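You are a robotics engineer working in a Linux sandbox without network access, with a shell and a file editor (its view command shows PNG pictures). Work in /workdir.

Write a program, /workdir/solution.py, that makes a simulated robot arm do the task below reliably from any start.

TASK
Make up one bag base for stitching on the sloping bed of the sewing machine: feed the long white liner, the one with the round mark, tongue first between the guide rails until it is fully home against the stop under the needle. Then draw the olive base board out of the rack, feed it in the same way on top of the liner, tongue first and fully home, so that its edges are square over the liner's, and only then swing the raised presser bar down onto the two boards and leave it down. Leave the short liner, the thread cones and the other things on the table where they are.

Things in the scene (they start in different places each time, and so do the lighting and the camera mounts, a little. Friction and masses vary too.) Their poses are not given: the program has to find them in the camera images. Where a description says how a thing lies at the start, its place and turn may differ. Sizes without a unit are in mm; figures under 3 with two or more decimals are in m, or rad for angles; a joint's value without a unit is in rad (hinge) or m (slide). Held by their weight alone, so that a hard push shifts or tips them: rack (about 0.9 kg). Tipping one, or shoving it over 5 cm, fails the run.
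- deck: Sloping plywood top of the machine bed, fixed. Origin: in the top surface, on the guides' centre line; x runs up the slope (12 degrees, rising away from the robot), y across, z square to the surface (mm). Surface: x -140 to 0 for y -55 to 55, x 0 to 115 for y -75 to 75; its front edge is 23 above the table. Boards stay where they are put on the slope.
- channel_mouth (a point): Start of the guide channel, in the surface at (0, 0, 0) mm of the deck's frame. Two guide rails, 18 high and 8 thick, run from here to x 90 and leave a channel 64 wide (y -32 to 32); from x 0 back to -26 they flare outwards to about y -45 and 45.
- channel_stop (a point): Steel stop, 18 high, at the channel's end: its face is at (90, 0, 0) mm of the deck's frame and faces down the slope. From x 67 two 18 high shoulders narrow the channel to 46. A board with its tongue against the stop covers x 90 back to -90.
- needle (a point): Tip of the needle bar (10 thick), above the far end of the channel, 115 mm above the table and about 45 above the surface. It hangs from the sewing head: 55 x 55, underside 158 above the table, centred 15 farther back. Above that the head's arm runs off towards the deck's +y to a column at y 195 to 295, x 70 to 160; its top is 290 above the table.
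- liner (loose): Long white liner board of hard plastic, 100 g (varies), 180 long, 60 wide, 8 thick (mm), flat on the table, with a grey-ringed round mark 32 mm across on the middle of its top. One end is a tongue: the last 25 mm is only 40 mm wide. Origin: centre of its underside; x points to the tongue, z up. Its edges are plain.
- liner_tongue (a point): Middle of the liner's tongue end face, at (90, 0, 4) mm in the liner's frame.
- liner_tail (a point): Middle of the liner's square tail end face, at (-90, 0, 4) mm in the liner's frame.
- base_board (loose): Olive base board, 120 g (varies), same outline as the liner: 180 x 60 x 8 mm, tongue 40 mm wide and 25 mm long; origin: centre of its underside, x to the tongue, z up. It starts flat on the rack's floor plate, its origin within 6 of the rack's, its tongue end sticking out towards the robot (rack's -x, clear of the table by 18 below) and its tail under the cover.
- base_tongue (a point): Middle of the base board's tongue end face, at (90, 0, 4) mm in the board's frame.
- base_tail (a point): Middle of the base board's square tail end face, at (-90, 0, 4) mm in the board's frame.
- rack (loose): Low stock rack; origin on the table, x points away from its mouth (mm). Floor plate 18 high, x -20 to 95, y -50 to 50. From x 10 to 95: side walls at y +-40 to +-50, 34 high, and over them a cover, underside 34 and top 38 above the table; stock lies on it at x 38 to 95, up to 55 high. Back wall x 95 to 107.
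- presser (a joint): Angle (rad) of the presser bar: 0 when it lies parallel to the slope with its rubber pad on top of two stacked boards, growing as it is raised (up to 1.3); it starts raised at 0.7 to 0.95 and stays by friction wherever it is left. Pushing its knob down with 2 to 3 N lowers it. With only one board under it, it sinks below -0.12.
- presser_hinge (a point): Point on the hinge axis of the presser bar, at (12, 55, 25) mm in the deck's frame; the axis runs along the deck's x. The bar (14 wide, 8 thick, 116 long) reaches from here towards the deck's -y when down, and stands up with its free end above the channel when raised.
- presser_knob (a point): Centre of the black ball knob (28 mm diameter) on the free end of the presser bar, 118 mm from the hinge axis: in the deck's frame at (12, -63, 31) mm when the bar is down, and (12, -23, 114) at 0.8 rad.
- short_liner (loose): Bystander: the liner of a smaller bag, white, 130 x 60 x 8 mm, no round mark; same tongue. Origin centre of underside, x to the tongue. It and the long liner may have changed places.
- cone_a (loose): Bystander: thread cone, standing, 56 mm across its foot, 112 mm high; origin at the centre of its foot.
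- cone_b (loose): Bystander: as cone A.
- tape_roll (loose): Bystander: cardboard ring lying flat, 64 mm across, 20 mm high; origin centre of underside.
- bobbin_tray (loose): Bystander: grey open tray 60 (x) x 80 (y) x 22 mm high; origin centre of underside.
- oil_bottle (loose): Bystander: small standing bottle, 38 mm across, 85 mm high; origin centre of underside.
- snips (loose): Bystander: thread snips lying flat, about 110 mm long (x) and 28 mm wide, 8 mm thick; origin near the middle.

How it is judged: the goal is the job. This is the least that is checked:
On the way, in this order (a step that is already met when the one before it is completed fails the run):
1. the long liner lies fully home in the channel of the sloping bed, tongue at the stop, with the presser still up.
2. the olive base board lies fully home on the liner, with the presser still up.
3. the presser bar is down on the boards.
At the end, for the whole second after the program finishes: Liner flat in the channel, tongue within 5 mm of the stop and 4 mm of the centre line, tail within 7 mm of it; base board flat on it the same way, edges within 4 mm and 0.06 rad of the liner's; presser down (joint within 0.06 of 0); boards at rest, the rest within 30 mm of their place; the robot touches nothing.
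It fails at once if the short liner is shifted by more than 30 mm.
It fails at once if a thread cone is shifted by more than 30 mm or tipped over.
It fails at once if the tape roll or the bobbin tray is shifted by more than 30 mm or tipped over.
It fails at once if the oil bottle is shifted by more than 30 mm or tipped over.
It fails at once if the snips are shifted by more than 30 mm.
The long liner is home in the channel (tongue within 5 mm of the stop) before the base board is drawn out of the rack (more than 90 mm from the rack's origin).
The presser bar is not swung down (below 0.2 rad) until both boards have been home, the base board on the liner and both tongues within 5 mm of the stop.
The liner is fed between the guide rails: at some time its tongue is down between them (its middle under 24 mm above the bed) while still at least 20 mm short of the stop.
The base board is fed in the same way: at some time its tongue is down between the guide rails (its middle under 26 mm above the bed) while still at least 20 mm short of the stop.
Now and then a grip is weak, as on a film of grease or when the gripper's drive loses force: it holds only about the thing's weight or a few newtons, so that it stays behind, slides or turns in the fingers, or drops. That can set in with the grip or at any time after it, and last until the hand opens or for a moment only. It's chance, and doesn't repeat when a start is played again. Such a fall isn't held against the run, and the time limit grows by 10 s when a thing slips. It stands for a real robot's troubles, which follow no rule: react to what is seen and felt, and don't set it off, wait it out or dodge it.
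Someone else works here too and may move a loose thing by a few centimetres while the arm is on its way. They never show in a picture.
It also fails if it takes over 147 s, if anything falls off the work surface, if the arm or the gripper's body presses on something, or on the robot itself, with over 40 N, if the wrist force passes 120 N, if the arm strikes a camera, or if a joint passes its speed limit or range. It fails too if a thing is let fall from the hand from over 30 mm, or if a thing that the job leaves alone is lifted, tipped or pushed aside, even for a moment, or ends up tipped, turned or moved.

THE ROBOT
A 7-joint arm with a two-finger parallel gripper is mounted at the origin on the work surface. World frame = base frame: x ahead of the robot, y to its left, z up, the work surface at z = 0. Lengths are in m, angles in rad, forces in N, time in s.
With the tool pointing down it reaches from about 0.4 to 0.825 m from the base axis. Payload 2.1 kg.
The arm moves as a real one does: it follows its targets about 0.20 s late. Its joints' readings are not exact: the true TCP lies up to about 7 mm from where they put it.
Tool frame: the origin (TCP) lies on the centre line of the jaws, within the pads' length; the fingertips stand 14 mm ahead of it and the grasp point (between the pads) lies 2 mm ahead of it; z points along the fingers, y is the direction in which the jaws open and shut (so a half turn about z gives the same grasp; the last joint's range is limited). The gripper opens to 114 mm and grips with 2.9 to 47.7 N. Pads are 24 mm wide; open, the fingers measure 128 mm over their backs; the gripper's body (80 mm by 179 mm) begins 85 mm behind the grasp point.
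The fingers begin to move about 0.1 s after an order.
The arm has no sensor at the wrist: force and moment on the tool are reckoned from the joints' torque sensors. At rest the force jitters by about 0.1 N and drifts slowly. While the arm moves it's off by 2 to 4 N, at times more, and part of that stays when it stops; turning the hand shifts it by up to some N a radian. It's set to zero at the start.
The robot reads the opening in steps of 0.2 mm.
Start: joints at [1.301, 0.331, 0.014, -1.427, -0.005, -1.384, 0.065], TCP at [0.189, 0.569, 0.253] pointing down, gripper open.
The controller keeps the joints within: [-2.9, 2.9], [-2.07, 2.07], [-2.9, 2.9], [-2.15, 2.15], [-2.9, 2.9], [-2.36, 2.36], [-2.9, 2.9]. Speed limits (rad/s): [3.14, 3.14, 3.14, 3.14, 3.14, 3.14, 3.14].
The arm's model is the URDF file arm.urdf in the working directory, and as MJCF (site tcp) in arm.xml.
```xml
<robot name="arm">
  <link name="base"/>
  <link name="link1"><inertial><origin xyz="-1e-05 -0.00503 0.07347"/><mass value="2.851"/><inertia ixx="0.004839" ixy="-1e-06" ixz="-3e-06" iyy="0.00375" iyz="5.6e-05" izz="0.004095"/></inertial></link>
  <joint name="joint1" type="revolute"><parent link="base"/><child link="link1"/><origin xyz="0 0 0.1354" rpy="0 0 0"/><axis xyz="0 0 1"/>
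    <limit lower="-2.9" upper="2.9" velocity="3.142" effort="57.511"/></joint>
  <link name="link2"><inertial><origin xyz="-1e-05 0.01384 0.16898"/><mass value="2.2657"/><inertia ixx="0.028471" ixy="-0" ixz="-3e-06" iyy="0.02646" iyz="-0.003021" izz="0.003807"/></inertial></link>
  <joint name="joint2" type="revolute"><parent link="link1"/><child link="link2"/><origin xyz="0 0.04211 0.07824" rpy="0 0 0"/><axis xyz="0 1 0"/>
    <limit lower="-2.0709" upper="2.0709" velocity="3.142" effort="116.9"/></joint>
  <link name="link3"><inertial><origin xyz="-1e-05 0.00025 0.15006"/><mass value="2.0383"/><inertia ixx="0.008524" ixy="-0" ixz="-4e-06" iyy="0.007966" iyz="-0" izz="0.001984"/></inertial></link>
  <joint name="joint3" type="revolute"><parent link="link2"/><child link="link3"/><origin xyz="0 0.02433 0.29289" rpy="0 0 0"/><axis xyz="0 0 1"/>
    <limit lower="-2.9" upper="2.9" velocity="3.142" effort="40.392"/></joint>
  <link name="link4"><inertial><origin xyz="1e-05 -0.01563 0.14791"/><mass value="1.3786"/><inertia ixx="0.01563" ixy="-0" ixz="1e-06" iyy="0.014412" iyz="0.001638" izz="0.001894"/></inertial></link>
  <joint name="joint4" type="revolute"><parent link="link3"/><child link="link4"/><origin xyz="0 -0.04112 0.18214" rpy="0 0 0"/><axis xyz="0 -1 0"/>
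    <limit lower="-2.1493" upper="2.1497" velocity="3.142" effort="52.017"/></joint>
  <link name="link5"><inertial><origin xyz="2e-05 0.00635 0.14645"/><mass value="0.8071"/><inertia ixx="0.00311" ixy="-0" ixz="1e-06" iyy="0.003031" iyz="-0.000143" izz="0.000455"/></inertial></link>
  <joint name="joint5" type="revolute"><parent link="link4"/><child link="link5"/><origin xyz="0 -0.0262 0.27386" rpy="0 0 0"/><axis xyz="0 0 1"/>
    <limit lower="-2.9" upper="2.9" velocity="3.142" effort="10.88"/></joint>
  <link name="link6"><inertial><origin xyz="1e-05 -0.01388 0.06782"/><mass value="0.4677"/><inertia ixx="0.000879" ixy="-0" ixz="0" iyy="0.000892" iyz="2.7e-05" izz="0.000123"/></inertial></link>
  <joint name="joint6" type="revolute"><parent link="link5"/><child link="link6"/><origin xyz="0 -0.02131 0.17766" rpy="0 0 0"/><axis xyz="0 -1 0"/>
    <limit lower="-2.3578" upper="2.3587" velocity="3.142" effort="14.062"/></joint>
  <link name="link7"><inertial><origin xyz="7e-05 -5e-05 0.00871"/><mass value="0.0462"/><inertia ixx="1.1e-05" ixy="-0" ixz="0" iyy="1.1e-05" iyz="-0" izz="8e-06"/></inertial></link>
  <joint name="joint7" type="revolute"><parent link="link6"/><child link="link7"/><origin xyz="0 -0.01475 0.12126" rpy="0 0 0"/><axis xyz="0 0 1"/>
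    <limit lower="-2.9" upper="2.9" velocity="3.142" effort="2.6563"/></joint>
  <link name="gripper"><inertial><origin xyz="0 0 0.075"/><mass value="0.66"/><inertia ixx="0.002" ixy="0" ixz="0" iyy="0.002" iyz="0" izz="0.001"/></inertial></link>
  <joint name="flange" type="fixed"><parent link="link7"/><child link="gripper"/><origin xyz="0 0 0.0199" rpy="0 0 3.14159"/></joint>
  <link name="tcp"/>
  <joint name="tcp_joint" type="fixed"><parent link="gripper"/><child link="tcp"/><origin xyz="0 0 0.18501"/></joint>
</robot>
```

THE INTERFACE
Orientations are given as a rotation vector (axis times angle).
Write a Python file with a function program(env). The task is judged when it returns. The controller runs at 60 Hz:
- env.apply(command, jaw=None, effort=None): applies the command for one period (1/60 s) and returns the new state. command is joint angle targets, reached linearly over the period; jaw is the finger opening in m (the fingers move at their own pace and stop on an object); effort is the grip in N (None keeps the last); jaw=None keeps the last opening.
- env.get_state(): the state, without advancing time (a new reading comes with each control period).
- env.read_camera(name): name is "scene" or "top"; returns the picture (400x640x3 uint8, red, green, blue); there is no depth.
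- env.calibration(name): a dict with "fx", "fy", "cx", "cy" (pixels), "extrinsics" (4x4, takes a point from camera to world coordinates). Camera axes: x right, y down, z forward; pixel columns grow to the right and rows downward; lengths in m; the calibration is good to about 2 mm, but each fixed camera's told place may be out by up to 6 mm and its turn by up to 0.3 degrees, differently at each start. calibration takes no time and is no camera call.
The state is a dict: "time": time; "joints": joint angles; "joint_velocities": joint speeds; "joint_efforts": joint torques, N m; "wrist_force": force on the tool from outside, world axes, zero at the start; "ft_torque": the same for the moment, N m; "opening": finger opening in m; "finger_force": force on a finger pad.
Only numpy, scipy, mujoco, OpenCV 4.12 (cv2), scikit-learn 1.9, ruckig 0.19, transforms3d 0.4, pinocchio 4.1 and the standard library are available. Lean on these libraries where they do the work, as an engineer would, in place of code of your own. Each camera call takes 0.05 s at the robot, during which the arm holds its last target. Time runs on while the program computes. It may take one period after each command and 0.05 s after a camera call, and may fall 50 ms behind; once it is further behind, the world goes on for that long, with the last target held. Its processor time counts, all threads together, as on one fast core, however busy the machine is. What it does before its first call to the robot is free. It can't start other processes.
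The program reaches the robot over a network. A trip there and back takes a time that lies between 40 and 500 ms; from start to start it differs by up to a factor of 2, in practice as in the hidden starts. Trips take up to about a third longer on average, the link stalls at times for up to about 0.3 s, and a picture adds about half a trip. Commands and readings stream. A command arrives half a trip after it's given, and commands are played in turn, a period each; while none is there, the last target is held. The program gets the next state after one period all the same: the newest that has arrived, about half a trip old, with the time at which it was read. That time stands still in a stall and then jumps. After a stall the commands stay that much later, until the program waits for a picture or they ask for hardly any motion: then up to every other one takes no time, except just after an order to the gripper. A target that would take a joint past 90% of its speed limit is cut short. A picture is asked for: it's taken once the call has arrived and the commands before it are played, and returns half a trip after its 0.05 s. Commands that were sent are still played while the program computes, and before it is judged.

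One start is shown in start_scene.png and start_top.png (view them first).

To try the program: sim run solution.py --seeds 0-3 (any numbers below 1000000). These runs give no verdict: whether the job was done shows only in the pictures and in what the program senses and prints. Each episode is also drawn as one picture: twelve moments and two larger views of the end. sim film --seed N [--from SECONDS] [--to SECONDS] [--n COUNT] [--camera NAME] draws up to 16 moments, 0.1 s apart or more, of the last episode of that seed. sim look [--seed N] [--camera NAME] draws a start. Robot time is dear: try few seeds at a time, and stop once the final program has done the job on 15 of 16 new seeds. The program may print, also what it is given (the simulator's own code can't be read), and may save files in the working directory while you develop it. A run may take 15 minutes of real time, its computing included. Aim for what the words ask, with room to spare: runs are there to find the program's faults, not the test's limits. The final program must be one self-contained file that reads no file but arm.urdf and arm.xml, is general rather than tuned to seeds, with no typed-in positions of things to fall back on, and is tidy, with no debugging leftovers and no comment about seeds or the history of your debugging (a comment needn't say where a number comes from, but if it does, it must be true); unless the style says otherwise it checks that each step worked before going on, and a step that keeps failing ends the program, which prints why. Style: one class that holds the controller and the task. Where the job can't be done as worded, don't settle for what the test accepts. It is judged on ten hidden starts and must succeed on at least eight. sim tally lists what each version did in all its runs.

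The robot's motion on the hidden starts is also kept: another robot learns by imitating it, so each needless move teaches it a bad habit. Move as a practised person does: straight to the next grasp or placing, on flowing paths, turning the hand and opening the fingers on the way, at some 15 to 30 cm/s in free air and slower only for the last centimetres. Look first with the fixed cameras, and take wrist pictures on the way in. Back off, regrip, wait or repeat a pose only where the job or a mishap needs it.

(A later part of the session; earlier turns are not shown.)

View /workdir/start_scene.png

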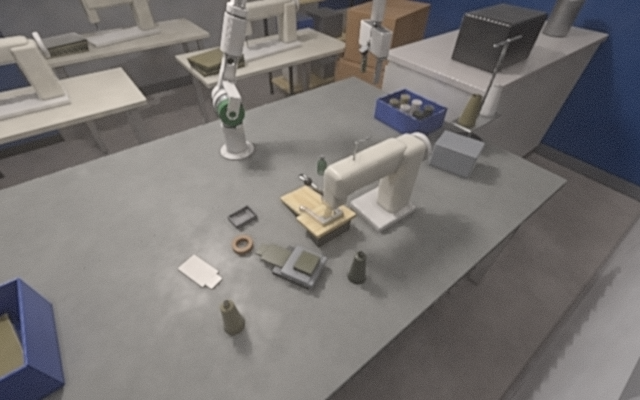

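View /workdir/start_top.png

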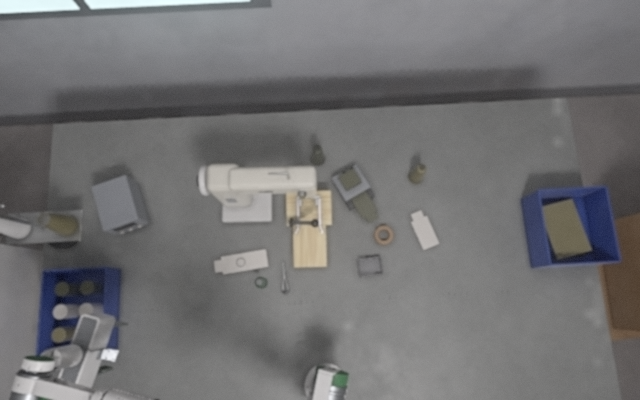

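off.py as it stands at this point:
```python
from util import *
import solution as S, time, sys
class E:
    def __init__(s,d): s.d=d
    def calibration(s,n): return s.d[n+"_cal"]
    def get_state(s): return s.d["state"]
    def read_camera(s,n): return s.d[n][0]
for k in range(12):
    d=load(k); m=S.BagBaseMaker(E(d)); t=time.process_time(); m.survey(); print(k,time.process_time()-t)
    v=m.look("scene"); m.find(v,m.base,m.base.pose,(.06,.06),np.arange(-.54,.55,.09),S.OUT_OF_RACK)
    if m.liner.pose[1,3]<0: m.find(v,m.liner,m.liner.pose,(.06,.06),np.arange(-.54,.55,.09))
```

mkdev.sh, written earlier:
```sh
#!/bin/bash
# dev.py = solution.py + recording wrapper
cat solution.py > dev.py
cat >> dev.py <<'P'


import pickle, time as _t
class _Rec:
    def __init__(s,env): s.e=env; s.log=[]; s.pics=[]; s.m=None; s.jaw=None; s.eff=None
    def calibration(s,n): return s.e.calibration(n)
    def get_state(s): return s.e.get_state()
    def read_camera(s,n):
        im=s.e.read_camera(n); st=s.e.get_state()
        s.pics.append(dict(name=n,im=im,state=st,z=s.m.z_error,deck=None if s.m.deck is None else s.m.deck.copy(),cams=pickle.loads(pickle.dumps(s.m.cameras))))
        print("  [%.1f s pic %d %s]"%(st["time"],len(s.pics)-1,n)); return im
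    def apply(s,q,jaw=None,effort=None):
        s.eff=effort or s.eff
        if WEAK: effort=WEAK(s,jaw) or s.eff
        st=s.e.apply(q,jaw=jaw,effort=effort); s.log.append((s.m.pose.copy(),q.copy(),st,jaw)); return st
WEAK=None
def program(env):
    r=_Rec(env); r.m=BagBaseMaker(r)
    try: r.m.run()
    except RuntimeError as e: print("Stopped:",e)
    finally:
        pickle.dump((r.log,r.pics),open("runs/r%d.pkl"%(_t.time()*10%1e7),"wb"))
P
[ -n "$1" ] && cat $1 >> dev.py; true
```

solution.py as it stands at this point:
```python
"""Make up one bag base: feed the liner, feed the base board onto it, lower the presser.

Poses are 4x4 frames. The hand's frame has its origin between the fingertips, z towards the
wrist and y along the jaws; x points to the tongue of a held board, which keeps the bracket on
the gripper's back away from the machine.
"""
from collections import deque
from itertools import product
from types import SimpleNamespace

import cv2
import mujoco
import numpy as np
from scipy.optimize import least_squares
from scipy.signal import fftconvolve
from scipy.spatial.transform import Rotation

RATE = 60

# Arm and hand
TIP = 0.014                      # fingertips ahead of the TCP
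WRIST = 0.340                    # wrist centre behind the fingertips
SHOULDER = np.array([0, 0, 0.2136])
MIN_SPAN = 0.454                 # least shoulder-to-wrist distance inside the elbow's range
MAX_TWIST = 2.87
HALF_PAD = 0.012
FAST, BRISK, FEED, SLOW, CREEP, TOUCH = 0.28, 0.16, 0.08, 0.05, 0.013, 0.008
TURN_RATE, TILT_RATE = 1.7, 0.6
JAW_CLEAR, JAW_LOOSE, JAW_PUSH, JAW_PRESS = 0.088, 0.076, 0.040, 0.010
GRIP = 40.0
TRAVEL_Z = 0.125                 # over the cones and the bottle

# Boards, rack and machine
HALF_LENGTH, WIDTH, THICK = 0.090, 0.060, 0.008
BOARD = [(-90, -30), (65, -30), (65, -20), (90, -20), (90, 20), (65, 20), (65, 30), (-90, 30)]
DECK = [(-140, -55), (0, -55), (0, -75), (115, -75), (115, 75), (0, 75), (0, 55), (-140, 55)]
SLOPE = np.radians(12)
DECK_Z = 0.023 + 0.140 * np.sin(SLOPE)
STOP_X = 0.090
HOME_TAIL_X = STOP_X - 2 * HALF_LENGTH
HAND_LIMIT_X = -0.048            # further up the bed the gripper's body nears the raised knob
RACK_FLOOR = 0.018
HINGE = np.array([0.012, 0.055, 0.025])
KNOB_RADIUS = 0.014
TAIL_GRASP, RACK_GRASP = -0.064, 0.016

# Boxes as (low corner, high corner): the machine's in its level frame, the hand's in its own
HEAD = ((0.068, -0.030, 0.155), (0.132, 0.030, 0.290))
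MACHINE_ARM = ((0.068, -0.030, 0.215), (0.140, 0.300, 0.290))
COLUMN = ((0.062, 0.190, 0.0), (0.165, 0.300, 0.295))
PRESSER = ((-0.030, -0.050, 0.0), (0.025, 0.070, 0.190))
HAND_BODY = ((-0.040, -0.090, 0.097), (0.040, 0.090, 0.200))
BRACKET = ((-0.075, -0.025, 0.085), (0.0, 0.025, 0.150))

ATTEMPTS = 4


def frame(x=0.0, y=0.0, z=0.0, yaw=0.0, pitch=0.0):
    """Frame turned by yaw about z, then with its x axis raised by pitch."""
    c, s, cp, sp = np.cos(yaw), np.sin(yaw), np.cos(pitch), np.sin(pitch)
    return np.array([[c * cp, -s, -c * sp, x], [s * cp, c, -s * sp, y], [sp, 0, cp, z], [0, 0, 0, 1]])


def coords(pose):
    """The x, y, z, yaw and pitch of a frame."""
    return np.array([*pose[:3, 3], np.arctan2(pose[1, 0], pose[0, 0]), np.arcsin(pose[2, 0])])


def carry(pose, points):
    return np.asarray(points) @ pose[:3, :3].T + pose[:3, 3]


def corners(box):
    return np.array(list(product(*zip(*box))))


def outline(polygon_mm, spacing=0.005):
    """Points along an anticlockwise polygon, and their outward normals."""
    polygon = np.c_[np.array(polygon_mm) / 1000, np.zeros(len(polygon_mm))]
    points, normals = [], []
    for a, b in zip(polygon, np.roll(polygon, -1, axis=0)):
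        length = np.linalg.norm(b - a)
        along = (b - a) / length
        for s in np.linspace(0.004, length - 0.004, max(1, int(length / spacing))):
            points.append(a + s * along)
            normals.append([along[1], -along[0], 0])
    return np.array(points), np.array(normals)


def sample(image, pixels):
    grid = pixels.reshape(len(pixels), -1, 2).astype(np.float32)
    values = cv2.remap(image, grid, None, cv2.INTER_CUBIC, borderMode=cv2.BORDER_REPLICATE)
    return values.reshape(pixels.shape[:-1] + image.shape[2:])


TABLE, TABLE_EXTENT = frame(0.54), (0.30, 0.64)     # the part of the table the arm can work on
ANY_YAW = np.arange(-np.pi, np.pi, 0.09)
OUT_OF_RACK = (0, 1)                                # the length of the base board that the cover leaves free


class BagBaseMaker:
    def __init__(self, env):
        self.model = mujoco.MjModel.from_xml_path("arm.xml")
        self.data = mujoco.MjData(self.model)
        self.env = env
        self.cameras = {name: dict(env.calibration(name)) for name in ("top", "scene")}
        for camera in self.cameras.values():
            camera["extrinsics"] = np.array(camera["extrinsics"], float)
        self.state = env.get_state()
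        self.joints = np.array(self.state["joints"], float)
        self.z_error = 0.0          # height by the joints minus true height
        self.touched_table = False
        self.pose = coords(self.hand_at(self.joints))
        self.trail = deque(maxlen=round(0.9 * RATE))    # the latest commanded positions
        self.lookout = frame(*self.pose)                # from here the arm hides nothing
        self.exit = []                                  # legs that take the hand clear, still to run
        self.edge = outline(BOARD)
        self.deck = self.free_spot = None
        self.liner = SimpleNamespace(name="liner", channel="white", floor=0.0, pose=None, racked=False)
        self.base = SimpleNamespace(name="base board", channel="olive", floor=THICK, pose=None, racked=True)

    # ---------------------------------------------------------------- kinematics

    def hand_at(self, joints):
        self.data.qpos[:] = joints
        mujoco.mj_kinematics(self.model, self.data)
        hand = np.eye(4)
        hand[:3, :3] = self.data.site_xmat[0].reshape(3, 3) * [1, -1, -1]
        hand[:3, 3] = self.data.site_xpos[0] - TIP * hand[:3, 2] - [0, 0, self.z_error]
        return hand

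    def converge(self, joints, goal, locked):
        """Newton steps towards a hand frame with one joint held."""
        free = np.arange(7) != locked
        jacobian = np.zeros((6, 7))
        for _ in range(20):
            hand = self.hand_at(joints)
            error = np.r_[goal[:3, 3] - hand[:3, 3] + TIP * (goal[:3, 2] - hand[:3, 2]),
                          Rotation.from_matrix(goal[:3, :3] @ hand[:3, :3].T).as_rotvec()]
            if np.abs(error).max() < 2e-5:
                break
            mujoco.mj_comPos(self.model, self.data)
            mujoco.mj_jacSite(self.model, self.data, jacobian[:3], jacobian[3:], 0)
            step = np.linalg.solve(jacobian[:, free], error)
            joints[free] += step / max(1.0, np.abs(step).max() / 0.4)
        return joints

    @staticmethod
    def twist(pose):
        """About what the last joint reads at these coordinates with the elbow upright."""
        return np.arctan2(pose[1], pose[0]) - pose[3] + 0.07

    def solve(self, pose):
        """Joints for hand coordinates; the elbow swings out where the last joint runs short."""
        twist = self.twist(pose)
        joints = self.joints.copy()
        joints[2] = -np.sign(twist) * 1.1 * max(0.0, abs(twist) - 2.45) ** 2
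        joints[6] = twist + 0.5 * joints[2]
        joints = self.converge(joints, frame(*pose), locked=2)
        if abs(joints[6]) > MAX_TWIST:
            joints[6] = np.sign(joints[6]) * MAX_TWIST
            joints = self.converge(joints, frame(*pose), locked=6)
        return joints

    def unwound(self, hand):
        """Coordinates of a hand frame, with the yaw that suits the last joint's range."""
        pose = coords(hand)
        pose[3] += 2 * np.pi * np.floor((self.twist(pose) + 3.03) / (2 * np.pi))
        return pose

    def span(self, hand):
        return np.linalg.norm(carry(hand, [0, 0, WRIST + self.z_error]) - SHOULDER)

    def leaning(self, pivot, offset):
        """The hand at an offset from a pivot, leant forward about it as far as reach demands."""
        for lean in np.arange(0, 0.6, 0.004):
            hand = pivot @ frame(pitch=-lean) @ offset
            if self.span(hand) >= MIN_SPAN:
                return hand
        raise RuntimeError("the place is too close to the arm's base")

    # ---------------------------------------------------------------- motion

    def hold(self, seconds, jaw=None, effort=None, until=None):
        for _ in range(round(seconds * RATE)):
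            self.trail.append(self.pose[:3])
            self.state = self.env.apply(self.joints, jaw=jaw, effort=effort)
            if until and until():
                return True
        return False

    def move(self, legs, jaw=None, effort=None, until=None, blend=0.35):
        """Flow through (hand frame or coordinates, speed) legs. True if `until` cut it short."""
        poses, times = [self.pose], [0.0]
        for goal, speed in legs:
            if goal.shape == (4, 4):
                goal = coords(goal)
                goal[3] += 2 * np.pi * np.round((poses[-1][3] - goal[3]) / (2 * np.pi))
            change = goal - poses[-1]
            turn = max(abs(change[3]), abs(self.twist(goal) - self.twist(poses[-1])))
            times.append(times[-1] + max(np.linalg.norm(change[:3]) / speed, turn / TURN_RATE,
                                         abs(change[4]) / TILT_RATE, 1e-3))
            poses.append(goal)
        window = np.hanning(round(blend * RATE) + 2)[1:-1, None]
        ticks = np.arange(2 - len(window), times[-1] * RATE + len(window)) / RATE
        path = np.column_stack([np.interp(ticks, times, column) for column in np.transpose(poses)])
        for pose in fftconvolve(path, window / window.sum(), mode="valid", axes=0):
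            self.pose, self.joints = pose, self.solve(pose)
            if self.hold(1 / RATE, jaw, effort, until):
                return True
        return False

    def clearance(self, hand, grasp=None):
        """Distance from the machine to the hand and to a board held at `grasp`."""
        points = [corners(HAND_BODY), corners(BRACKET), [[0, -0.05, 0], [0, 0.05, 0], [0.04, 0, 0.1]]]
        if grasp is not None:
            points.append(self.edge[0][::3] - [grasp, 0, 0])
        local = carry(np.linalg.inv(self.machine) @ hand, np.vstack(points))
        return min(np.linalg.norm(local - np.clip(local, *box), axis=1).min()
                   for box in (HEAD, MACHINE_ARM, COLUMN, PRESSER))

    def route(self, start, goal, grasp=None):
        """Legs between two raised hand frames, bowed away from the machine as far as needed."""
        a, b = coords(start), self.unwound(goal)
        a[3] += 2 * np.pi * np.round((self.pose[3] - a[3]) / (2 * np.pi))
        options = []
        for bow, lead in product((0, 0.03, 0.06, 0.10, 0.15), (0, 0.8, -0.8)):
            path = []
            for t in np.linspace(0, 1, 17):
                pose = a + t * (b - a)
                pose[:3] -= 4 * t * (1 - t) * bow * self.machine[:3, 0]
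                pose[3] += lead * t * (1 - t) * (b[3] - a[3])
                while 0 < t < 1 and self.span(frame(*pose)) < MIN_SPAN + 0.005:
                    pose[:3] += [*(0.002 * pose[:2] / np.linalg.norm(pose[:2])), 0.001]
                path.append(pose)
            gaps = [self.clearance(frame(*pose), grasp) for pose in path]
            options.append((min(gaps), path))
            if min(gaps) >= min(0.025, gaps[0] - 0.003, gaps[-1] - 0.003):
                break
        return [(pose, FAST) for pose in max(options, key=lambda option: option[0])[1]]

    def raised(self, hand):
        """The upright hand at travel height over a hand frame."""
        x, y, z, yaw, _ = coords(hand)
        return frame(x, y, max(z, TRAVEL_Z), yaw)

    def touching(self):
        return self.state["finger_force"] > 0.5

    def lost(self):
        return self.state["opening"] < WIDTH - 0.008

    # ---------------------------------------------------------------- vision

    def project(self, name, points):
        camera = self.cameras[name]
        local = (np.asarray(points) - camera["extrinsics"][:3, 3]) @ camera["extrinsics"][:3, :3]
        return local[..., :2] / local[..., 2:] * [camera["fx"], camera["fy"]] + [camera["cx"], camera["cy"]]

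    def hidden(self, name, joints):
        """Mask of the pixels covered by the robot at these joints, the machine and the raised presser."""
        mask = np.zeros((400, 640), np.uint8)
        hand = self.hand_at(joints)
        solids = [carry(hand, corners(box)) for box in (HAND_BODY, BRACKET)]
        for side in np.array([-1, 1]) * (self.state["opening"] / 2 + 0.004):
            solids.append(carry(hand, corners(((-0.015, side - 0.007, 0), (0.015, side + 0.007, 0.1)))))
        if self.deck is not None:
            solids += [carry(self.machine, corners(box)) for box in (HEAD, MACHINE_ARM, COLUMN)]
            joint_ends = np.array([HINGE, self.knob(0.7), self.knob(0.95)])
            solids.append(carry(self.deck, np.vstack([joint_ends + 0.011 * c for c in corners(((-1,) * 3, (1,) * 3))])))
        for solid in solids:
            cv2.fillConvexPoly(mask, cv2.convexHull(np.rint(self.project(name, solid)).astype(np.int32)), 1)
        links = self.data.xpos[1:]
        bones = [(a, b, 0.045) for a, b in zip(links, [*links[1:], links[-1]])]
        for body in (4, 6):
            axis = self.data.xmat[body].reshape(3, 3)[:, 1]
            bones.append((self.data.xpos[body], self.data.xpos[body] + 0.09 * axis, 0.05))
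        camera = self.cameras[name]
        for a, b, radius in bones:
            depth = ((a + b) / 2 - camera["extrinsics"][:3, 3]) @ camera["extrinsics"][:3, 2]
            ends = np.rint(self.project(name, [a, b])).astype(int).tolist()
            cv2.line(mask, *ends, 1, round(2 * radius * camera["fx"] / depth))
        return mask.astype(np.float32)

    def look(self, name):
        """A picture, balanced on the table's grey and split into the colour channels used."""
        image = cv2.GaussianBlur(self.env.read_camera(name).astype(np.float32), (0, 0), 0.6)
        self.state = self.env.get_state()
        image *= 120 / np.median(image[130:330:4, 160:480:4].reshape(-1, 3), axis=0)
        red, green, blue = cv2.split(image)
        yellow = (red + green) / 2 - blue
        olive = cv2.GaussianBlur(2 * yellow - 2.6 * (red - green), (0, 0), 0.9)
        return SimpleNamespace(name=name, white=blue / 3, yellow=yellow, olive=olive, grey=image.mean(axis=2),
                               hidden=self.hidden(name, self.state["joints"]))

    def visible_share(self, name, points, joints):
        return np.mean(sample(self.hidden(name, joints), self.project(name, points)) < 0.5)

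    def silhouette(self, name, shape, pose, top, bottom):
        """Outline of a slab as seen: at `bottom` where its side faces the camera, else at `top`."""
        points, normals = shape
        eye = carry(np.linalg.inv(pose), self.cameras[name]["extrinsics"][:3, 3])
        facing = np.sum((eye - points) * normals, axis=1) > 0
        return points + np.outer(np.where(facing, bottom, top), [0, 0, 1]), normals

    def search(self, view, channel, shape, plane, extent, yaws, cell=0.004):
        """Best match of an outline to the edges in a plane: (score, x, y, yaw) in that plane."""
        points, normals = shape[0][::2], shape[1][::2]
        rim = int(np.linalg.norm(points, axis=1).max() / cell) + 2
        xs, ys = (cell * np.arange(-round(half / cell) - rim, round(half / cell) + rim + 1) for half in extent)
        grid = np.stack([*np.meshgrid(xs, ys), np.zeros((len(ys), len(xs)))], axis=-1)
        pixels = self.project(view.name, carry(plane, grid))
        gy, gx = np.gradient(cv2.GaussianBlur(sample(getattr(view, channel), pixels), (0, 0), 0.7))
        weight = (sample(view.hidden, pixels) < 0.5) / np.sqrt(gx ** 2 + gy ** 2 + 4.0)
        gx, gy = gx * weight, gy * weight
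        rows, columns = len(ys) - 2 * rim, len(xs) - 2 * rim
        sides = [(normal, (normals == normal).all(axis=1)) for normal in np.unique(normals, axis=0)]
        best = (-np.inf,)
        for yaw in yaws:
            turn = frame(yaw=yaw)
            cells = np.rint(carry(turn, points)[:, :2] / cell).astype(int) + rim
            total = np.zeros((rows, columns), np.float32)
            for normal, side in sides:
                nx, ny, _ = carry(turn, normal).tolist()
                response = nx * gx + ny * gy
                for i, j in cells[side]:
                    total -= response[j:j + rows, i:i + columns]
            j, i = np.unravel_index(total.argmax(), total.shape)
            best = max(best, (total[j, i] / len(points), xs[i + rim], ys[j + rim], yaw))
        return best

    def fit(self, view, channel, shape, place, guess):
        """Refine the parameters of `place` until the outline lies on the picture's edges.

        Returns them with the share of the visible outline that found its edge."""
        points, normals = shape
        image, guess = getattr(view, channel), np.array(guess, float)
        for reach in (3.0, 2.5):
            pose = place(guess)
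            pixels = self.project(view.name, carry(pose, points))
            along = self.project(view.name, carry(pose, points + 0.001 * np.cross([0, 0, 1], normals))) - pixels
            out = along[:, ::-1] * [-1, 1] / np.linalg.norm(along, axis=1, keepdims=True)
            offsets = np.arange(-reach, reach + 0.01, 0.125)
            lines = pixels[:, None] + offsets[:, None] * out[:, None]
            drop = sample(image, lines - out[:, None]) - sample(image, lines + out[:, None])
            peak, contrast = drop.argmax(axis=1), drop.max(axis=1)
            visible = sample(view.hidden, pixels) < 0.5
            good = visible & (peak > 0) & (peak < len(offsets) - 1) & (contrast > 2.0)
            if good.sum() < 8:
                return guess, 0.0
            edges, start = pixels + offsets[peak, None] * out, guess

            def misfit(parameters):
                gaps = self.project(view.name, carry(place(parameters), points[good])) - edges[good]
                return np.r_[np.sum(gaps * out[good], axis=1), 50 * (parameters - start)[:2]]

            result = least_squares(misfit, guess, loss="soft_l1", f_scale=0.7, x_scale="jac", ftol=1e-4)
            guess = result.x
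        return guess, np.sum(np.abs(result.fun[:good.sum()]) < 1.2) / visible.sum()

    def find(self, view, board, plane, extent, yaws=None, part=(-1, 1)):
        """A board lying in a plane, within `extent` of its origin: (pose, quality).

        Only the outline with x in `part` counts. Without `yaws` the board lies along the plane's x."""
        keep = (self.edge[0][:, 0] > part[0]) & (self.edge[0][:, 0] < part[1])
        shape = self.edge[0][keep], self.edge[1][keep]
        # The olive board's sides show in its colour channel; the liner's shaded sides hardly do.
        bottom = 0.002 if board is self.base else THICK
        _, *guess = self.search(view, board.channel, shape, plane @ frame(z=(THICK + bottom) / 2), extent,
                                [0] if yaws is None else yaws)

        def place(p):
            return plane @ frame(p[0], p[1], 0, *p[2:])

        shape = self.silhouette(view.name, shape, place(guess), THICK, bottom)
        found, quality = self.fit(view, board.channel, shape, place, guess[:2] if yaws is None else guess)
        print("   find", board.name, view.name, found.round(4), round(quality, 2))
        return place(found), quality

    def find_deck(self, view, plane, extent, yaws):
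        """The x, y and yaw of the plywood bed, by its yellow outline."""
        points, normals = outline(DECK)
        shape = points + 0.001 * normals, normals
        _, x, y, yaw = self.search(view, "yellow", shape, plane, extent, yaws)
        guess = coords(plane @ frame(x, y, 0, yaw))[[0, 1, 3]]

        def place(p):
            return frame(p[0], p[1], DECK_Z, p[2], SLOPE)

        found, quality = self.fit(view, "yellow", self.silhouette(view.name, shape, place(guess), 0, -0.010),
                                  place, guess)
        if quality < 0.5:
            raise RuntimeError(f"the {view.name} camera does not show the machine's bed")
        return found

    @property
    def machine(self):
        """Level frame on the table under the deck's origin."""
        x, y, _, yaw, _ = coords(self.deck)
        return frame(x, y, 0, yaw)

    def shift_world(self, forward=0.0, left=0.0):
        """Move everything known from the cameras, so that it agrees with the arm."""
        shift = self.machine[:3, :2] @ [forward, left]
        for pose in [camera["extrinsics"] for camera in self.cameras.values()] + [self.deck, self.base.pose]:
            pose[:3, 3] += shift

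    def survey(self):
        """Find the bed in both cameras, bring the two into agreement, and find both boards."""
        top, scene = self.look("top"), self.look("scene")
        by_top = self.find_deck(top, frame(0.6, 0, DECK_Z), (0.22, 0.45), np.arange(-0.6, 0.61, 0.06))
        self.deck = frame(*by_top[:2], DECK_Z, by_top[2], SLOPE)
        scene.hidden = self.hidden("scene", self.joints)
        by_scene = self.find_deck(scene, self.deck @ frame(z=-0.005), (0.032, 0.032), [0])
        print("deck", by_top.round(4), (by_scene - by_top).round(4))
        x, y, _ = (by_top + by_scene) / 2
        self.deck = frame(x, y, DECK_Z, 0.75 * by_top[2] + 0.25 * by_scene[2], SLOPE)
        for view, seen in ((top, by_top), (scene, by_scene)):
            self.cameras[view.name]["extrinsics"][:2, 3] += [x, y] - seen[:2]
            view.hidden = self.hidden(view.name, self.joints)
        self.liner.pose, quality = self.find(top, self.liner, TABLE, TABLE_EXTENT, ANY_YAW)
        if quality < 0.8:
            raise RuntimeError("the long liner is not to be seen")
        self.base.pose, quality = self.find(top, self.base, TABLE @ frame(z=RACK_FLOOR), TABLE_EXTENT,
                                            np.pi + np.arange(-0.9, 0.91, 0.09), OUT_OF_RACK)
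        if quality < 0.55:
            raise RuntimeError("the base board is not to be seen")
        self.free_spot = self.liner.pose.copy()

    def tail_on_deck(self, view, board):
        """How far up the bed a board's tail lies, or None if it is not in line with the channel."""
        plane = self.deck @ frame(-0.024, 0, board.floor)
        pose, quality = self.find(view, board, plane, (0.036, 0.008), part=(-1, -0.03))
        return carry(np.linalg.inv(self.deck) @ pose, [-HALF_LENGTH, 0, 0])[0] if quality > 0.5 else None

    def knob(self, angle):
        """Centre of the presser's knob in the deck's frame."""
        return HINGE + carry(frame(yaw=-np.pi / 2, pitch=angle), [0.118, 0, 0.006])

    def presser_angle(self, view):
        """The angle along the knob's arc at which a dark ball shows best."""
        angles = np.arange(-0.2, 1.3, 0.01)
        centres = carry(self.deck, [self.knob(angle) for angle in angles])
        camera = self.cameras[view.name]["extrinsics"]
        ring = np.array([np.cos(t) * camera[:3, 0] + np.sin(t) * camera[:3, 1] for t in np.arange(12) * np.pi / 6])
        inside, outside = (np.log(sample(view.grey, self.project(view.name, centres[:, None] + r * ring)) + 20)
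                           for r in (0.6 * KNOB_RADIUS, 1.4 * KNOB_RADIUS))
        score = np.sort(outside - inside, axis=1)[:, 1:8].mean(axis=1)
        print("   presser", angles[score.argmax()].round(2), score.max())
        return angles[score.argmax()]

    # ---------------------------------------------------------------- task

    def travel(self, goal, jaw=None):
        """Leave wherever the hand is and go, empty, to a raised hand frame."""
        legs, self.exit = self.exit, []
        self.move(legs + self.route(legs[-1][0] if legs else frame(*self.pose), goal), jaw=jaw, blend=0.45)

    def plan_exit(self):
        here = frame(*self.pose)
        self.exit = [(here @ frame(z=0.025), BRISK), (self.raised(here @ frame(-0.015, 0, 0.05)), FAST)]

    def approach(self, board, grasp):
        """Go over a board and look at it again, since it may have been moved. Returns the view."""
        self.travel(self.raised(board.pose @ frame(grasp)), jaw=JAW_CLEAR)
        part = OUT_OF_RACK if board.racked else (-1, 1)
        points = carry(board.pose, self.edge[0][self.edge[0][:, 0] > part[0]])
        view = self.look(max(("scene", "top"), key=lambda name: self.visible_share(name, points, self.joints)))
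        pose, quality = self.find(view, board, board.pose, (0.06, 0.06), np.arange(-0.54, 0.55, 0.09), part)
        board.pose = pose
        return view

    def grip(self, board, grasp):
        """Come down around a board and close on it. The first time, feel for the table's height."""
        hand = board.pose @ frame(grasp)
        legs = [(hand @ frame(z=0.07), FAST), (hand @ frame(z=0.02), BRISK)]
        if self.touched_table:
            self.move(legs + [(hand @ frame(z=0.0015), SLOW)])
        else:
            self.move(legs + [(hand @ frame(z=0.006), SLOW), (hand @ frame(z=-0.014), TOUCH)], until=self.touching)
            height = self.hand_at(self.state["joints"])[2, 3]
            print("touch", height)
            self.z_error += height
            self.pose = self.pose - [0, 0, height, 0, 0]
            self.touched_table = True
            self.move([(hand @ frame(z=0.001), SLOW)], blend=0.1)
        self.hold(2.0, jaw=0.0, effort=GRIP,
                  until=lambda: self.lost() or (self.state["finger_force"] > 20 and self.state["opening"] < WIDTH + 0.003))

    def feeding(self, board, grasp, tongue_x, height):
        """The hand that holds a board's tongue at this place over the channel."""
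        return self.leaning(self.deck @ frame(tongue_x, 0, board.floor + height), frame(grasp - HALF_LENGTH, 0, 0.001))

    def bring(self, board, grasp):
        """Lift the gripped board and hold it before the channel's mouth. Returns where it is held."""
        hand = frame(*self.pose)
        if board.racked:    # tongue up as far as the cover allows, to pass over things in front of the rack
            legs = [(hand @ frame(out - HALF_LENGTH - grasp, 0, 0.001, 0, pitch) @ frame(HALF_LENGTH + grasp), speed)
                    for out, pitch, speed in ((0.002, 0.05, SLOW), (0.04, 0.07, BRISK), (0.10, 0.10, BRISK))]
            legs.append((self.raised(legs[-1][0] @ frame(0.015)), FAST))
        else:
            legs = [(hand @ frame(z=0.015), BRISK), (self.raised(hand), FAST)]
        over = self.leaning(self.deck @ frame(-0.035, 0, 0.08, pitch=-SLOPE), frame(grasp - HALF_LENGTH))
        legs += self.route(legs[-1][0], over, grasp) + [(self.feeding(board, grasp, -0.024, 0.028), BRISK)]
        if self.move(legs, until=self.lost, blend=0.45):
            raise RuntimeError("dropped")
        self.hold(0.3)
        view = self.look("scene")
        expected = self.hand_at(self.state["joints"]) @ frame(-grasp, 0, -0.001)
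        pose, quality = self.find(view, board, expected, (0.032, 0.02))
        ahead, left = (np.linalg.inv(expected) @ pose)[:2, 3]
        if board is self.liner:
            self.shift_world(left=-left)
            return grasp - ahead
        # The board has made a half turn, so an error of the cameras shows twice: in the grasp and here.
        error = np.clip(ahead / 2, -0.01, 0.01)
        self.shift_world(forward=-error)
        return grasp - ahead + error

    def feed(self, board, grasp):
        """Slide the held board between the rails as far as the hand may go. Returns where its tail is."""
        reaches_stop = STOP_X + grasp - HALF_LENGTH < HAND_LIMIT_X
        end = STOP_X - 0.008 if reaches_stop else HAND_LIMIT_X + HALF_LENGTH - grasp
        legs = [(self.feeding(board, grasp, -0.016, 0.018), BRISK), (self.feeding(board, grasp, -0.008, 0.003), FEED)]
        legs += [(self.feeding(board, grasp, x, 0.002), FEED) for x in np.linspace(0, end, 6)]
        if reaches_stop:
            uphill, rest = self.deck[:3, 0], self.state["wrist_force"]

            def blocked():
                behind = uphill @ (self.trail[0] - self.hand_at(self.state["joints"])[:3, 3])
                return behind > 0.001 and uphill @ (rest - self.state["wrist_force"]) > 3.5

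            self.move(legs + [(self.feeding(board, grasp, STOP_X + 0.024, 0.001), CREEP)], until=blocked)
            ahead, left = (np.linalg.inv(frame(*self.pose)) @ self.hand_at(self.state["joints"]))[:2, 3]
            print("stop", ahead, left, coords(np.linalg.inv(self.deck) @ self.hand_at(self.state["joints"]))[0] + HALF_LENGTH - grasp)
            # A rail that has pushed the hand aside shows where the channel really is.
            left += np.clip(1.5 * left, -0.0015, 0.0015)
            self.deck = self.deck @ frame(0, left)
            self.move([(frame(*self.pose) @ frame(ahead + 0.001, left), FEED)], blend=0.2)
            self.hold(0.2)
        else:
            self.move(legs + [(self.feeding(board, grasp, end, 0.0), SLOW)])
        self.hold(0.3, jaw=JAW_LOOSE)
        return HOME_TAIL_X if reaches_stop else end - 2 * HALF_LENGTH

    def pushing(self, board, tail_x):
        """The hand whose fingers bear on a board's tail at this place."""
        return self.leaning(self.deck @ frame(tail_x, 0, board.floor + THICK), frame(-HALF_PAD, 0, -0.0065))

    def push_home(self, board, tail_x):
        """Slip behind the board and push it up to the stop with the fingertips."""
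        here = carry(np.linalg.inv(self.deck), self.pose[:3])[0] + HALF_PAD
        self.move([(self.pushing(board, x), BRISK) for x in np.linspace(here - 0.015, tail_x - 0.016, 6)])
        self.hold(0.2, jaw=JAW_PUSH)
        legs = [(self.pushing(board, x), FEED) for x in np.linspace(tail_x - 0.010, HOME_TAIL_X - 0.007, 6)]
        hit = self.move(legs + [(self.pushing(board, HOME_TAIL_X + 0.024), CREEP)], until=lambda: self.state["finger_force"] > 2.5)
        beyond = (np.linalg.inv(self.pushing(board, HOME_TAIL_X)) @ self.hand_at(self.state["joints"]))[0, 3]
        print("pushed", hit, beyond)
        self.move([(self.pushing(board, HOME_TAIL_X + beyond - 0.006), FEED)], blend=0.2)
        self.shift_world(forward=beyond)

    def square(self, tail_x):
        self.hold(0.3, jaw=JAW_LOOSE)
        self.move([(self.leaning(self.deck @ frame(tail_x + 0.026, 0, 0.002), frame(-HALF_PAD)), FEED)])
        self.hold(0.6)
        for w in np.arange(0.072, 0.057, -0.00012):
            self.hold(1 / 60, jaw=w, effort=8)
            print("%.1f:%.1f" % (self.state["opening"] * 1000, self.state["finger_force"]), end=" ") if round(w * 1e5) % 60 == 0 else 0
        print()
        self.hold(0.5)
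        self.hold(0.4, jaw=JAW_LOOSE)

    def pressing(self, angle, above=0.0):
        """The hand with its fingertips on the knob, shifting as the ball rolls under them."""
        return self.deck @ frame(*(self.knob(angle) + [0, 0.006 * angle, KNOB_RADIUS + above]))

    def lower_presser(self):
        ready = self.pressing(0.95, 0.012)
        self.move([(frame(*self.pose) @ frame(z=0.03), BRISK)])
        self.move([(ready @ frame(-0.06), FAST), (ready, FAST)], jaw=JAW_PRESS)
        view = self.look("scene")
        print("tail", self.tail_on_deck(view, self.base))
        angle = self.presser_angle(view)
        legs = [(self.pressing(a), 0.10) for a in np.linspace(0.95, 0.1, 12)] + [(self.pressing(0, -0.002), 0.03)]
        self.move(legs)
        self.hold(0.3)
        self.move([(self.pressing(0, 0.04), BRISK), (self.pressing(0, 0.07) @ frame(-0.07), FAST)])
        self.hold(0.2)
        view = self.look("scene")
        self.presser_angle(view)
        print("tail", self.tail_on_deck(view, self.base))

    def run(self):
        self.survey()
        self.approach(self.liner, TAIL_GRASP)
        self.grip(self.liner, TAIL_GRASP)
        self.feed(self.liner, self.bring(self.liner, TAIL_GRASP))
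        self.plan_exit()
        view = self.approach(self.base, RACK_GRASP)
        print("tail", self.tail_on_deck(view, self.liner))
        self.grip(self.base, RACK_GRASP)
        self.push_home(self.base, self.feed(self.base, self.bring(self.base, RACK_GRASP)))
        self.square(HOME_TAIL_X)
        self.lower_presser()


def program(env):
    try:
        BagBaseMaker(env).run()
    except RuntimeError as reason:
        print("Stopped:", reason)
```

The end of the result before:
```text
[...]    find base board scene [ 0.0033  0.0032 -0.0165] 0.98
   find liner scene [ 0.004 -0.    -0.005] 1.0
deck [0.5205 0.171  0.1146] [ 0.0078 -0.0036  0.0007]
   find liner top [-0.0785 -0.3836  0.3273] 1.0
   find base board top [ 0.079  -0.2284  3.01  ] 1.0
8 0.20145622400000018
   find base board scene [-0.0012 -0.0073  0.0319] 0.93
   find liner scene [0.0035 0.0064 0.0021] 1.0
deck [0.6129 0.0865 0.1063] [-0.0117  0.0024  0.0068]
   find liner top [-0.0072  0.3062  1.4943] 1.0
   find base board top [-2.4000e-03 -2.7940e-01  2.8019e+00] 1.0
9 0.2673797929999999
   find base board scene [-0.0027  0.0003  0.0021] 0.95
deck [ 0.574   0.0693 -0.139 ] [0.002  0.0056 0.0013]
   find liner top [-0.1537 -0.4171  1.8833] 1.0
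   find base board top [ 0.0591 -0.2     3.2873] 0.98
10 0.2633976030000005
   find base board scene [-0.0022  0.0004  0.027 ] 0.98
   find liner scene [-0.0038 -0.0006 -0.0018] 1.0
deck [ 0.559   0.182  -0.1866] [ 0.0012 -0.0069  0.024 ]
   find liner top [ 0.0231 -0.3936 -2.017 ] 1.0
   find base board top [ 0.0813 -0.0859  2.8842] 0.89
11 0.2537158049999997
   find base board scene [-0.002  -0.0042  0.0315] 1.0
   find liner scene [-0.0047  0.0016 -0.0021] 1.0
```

```bash
cd /workdir; python3 - <<'E'
s=open("solution.py").read()
a=s.index("            edges, start = pixels"); b=s.index("        return guess, np.sum(np.abs(result.fun")
s=s[:a]+'''            edges = pixels + offsets[peak, None] * out

            def misfit(step):
                gaps = self.project(view.name, carry(place(guess + step), points[good])) - edges[good]
                return np.r_[np.sum(gaps * out[good], axis=1), 50 * step[:2]]

            result = least_squares(misfit, np.zeros(len(guess)), loss="soft_l1", f_scale=0.7, ftol=1e-4)
            guess = guess + result.x
'''+s[b:]
open("solution.py","w").write(s)
E
python3 off.py | grep scene; ./mkdev.sh; sim run dev.py --seeds 0-2
```

```text
   find base board scene [-0.0006  0.0043 -0.016 ] 0.98
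   find base board scene [ 0.0007 -0.0002 -0.0346] 0.86
   find liner scene [-0.0003  0.0013  0.0057] 1.0
   find base board scene [-0.0012 -0.001  -0.0358] 0.98
   find base board scene [ 0.     -0.0003 -0.0266] 0.93
   find liner scene [ 0.0013 -0.0009  0.0002] 1.0
   find base board scene [-0.0032  0.0009  0.0063] 0.95
   find liner scene [-0.0016  0.0047  0.0039] 1.0
   find base board scene [-0.0034  0.0028 -0.0462] 0.95
   find base board scene [ 0.0016 -0.0013  0.0166] 0.77
   find base board scene [ 0.0032  0.0032 -0.0166] 0.95
   find liner scene [ 0.0041 -0.     -0.0053] 1.0
   find base board scene [-0.001  -0.0074  0.0292] 0.93
   find liner scene [0.0035 0.0065 0.0015] 1.0
   find base board scene [-0.0027  0.0003  0.0021] 0.95
   find base board scene [-0.0021  0.0007  0.0244] 0.95
   find liner scene [-0.0039 -0.0006 -0.0009] 1.0
   find base board scene [-0.0023 -0.0041  0.0314] 1.0
   find liner scene [-0.0047  0.0016 -0.0024] 1.0
seed 0: ran (45.09 s, 0.19 s of it while the program computed)
  peaks (forces smoothed over 0.04 s; joint_speed as a share of its limit): {'wrist_N': 24.59, 'joint_speed': 0.53}
  printed:
      [0.6 s pic 0 top]
      [1.4 s pic 1 scene]
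    deck [ 0.5735  0.0036 -0.1963] [-0.0129  0.0032  0.0019]
       find liner top [ 0.0294  0.265  -1.5469] 1.0
       find base board top [ 0.033  -0.2615  3.0877] 0.91
      [4.7 s pic 2 top]
       find liner top [ 0.0005 -0.      0.0014] 1.0
    touch 0.0016072177755508642
      [12.0 s pic 3 scene]
       find liner scene [0.0005 0.0121] 0.88
    stop -0.012623624847398651 0.0005385690645983016 0.08489447569830785
      [19.3 s pic 4 scene]
       find base board scene [-0.0027  0.0035 -0.0024] 0.95
       find liner scene [ 0.0247 -0.0059] 0.95
    tail -0.08933963139888014
      [26.2 s pic 5 scene]
       find base board scene [-0.0096 -0.0103] 0.64
    pushed True -0.0026165468731987884
    76.0:0.0 76.0:0.0 76.0:0.0 76.0:0.0 76.0:0.0 76.0:0.0 76.0:0.0 76.0:0.0 76.0:0.0 71.4:0.0 70.9:0.0 70.4:0.0 69.7:0.0 69.5:0.0 69.2:0.0 68.7:0.0 68.2:0.0 67.7:0.0 67.2:0.0 66.6:0.0 66.1:0.0 65.5:0.1 64.8:0.1 64.1:0.1 63.4:0.0 
      [39.2 s pic 6 scene]
       find base board scene [ 0.036  -0.0008] 0.67
    tail -0.07799859966135671
       presser 0.76 0.6724614
      [43.5 s pic 7 scene]
       presser -0.02 0.2770274
       find base board scene [-0.0018 -0.0021] 0.78
    tail -0.11579008706973028
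seed 1: ran (11.54 s, 0.12 s of it while the program computed)
  peaks (forces smoothed over 0.04 s; joint_speed as a share of its limit): {'wrist_N': 18.99, 'joint_speed': 0.23}
  printed:
      [0.5 s pic 0 top]
      [1.2 s pic 1 scene]
    deck [0.5509 0.2353 0.1819] [ 0.0092 -0.0133  0.0054]
       find liner top [-0.0234 -0.2848 -1.8456] 1.0
       find base board top [ 0.0846 -0.1026  3.1953] 1.0
      [5.5 s pic 2 scene]
       find liner scene [-0.0003  0.0015  0.0064] 1.0
    touch 0.0014108142461146857
    Stopped: dropped
seed 2: ran (9.01 s, 0.12 s of it while the program computed)
  peaks (forces smoothed over 0.04 s; joint_speed as a share of its limit): {'wrist_N': 14.78, 'joint_speed': 0.39}; upsets: ['liner was moved 19 mm at 3.0 s']
  printed:
      [0.4 s pic 0 top]
      [0.9 s pic 1 scene]
    deck [ 0.6202  0.1407 -0.1611] [-0.0077  0.0045 -0.0079]
       find liner top [-1.4000e-03  3.6100e-01  2.5607e+00] 1.0
       find base board top [ 0.0326 -0.2523  2.5318] 0.98
      [3.8 s pic 2 top]
       find liner top [-0.0564 -0.009   0.355 ] 0.57
    touch 0.0017737670663183804
    Stopped: dropped
seed 0 drawn, picture: /workdir/pics/film_18_0.png
seed 1 drawn, picture: /workdir/pics/film_18_1.png
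seed 2 drawn, picture: /workdir/pics/film_18_2.png
3 run
```

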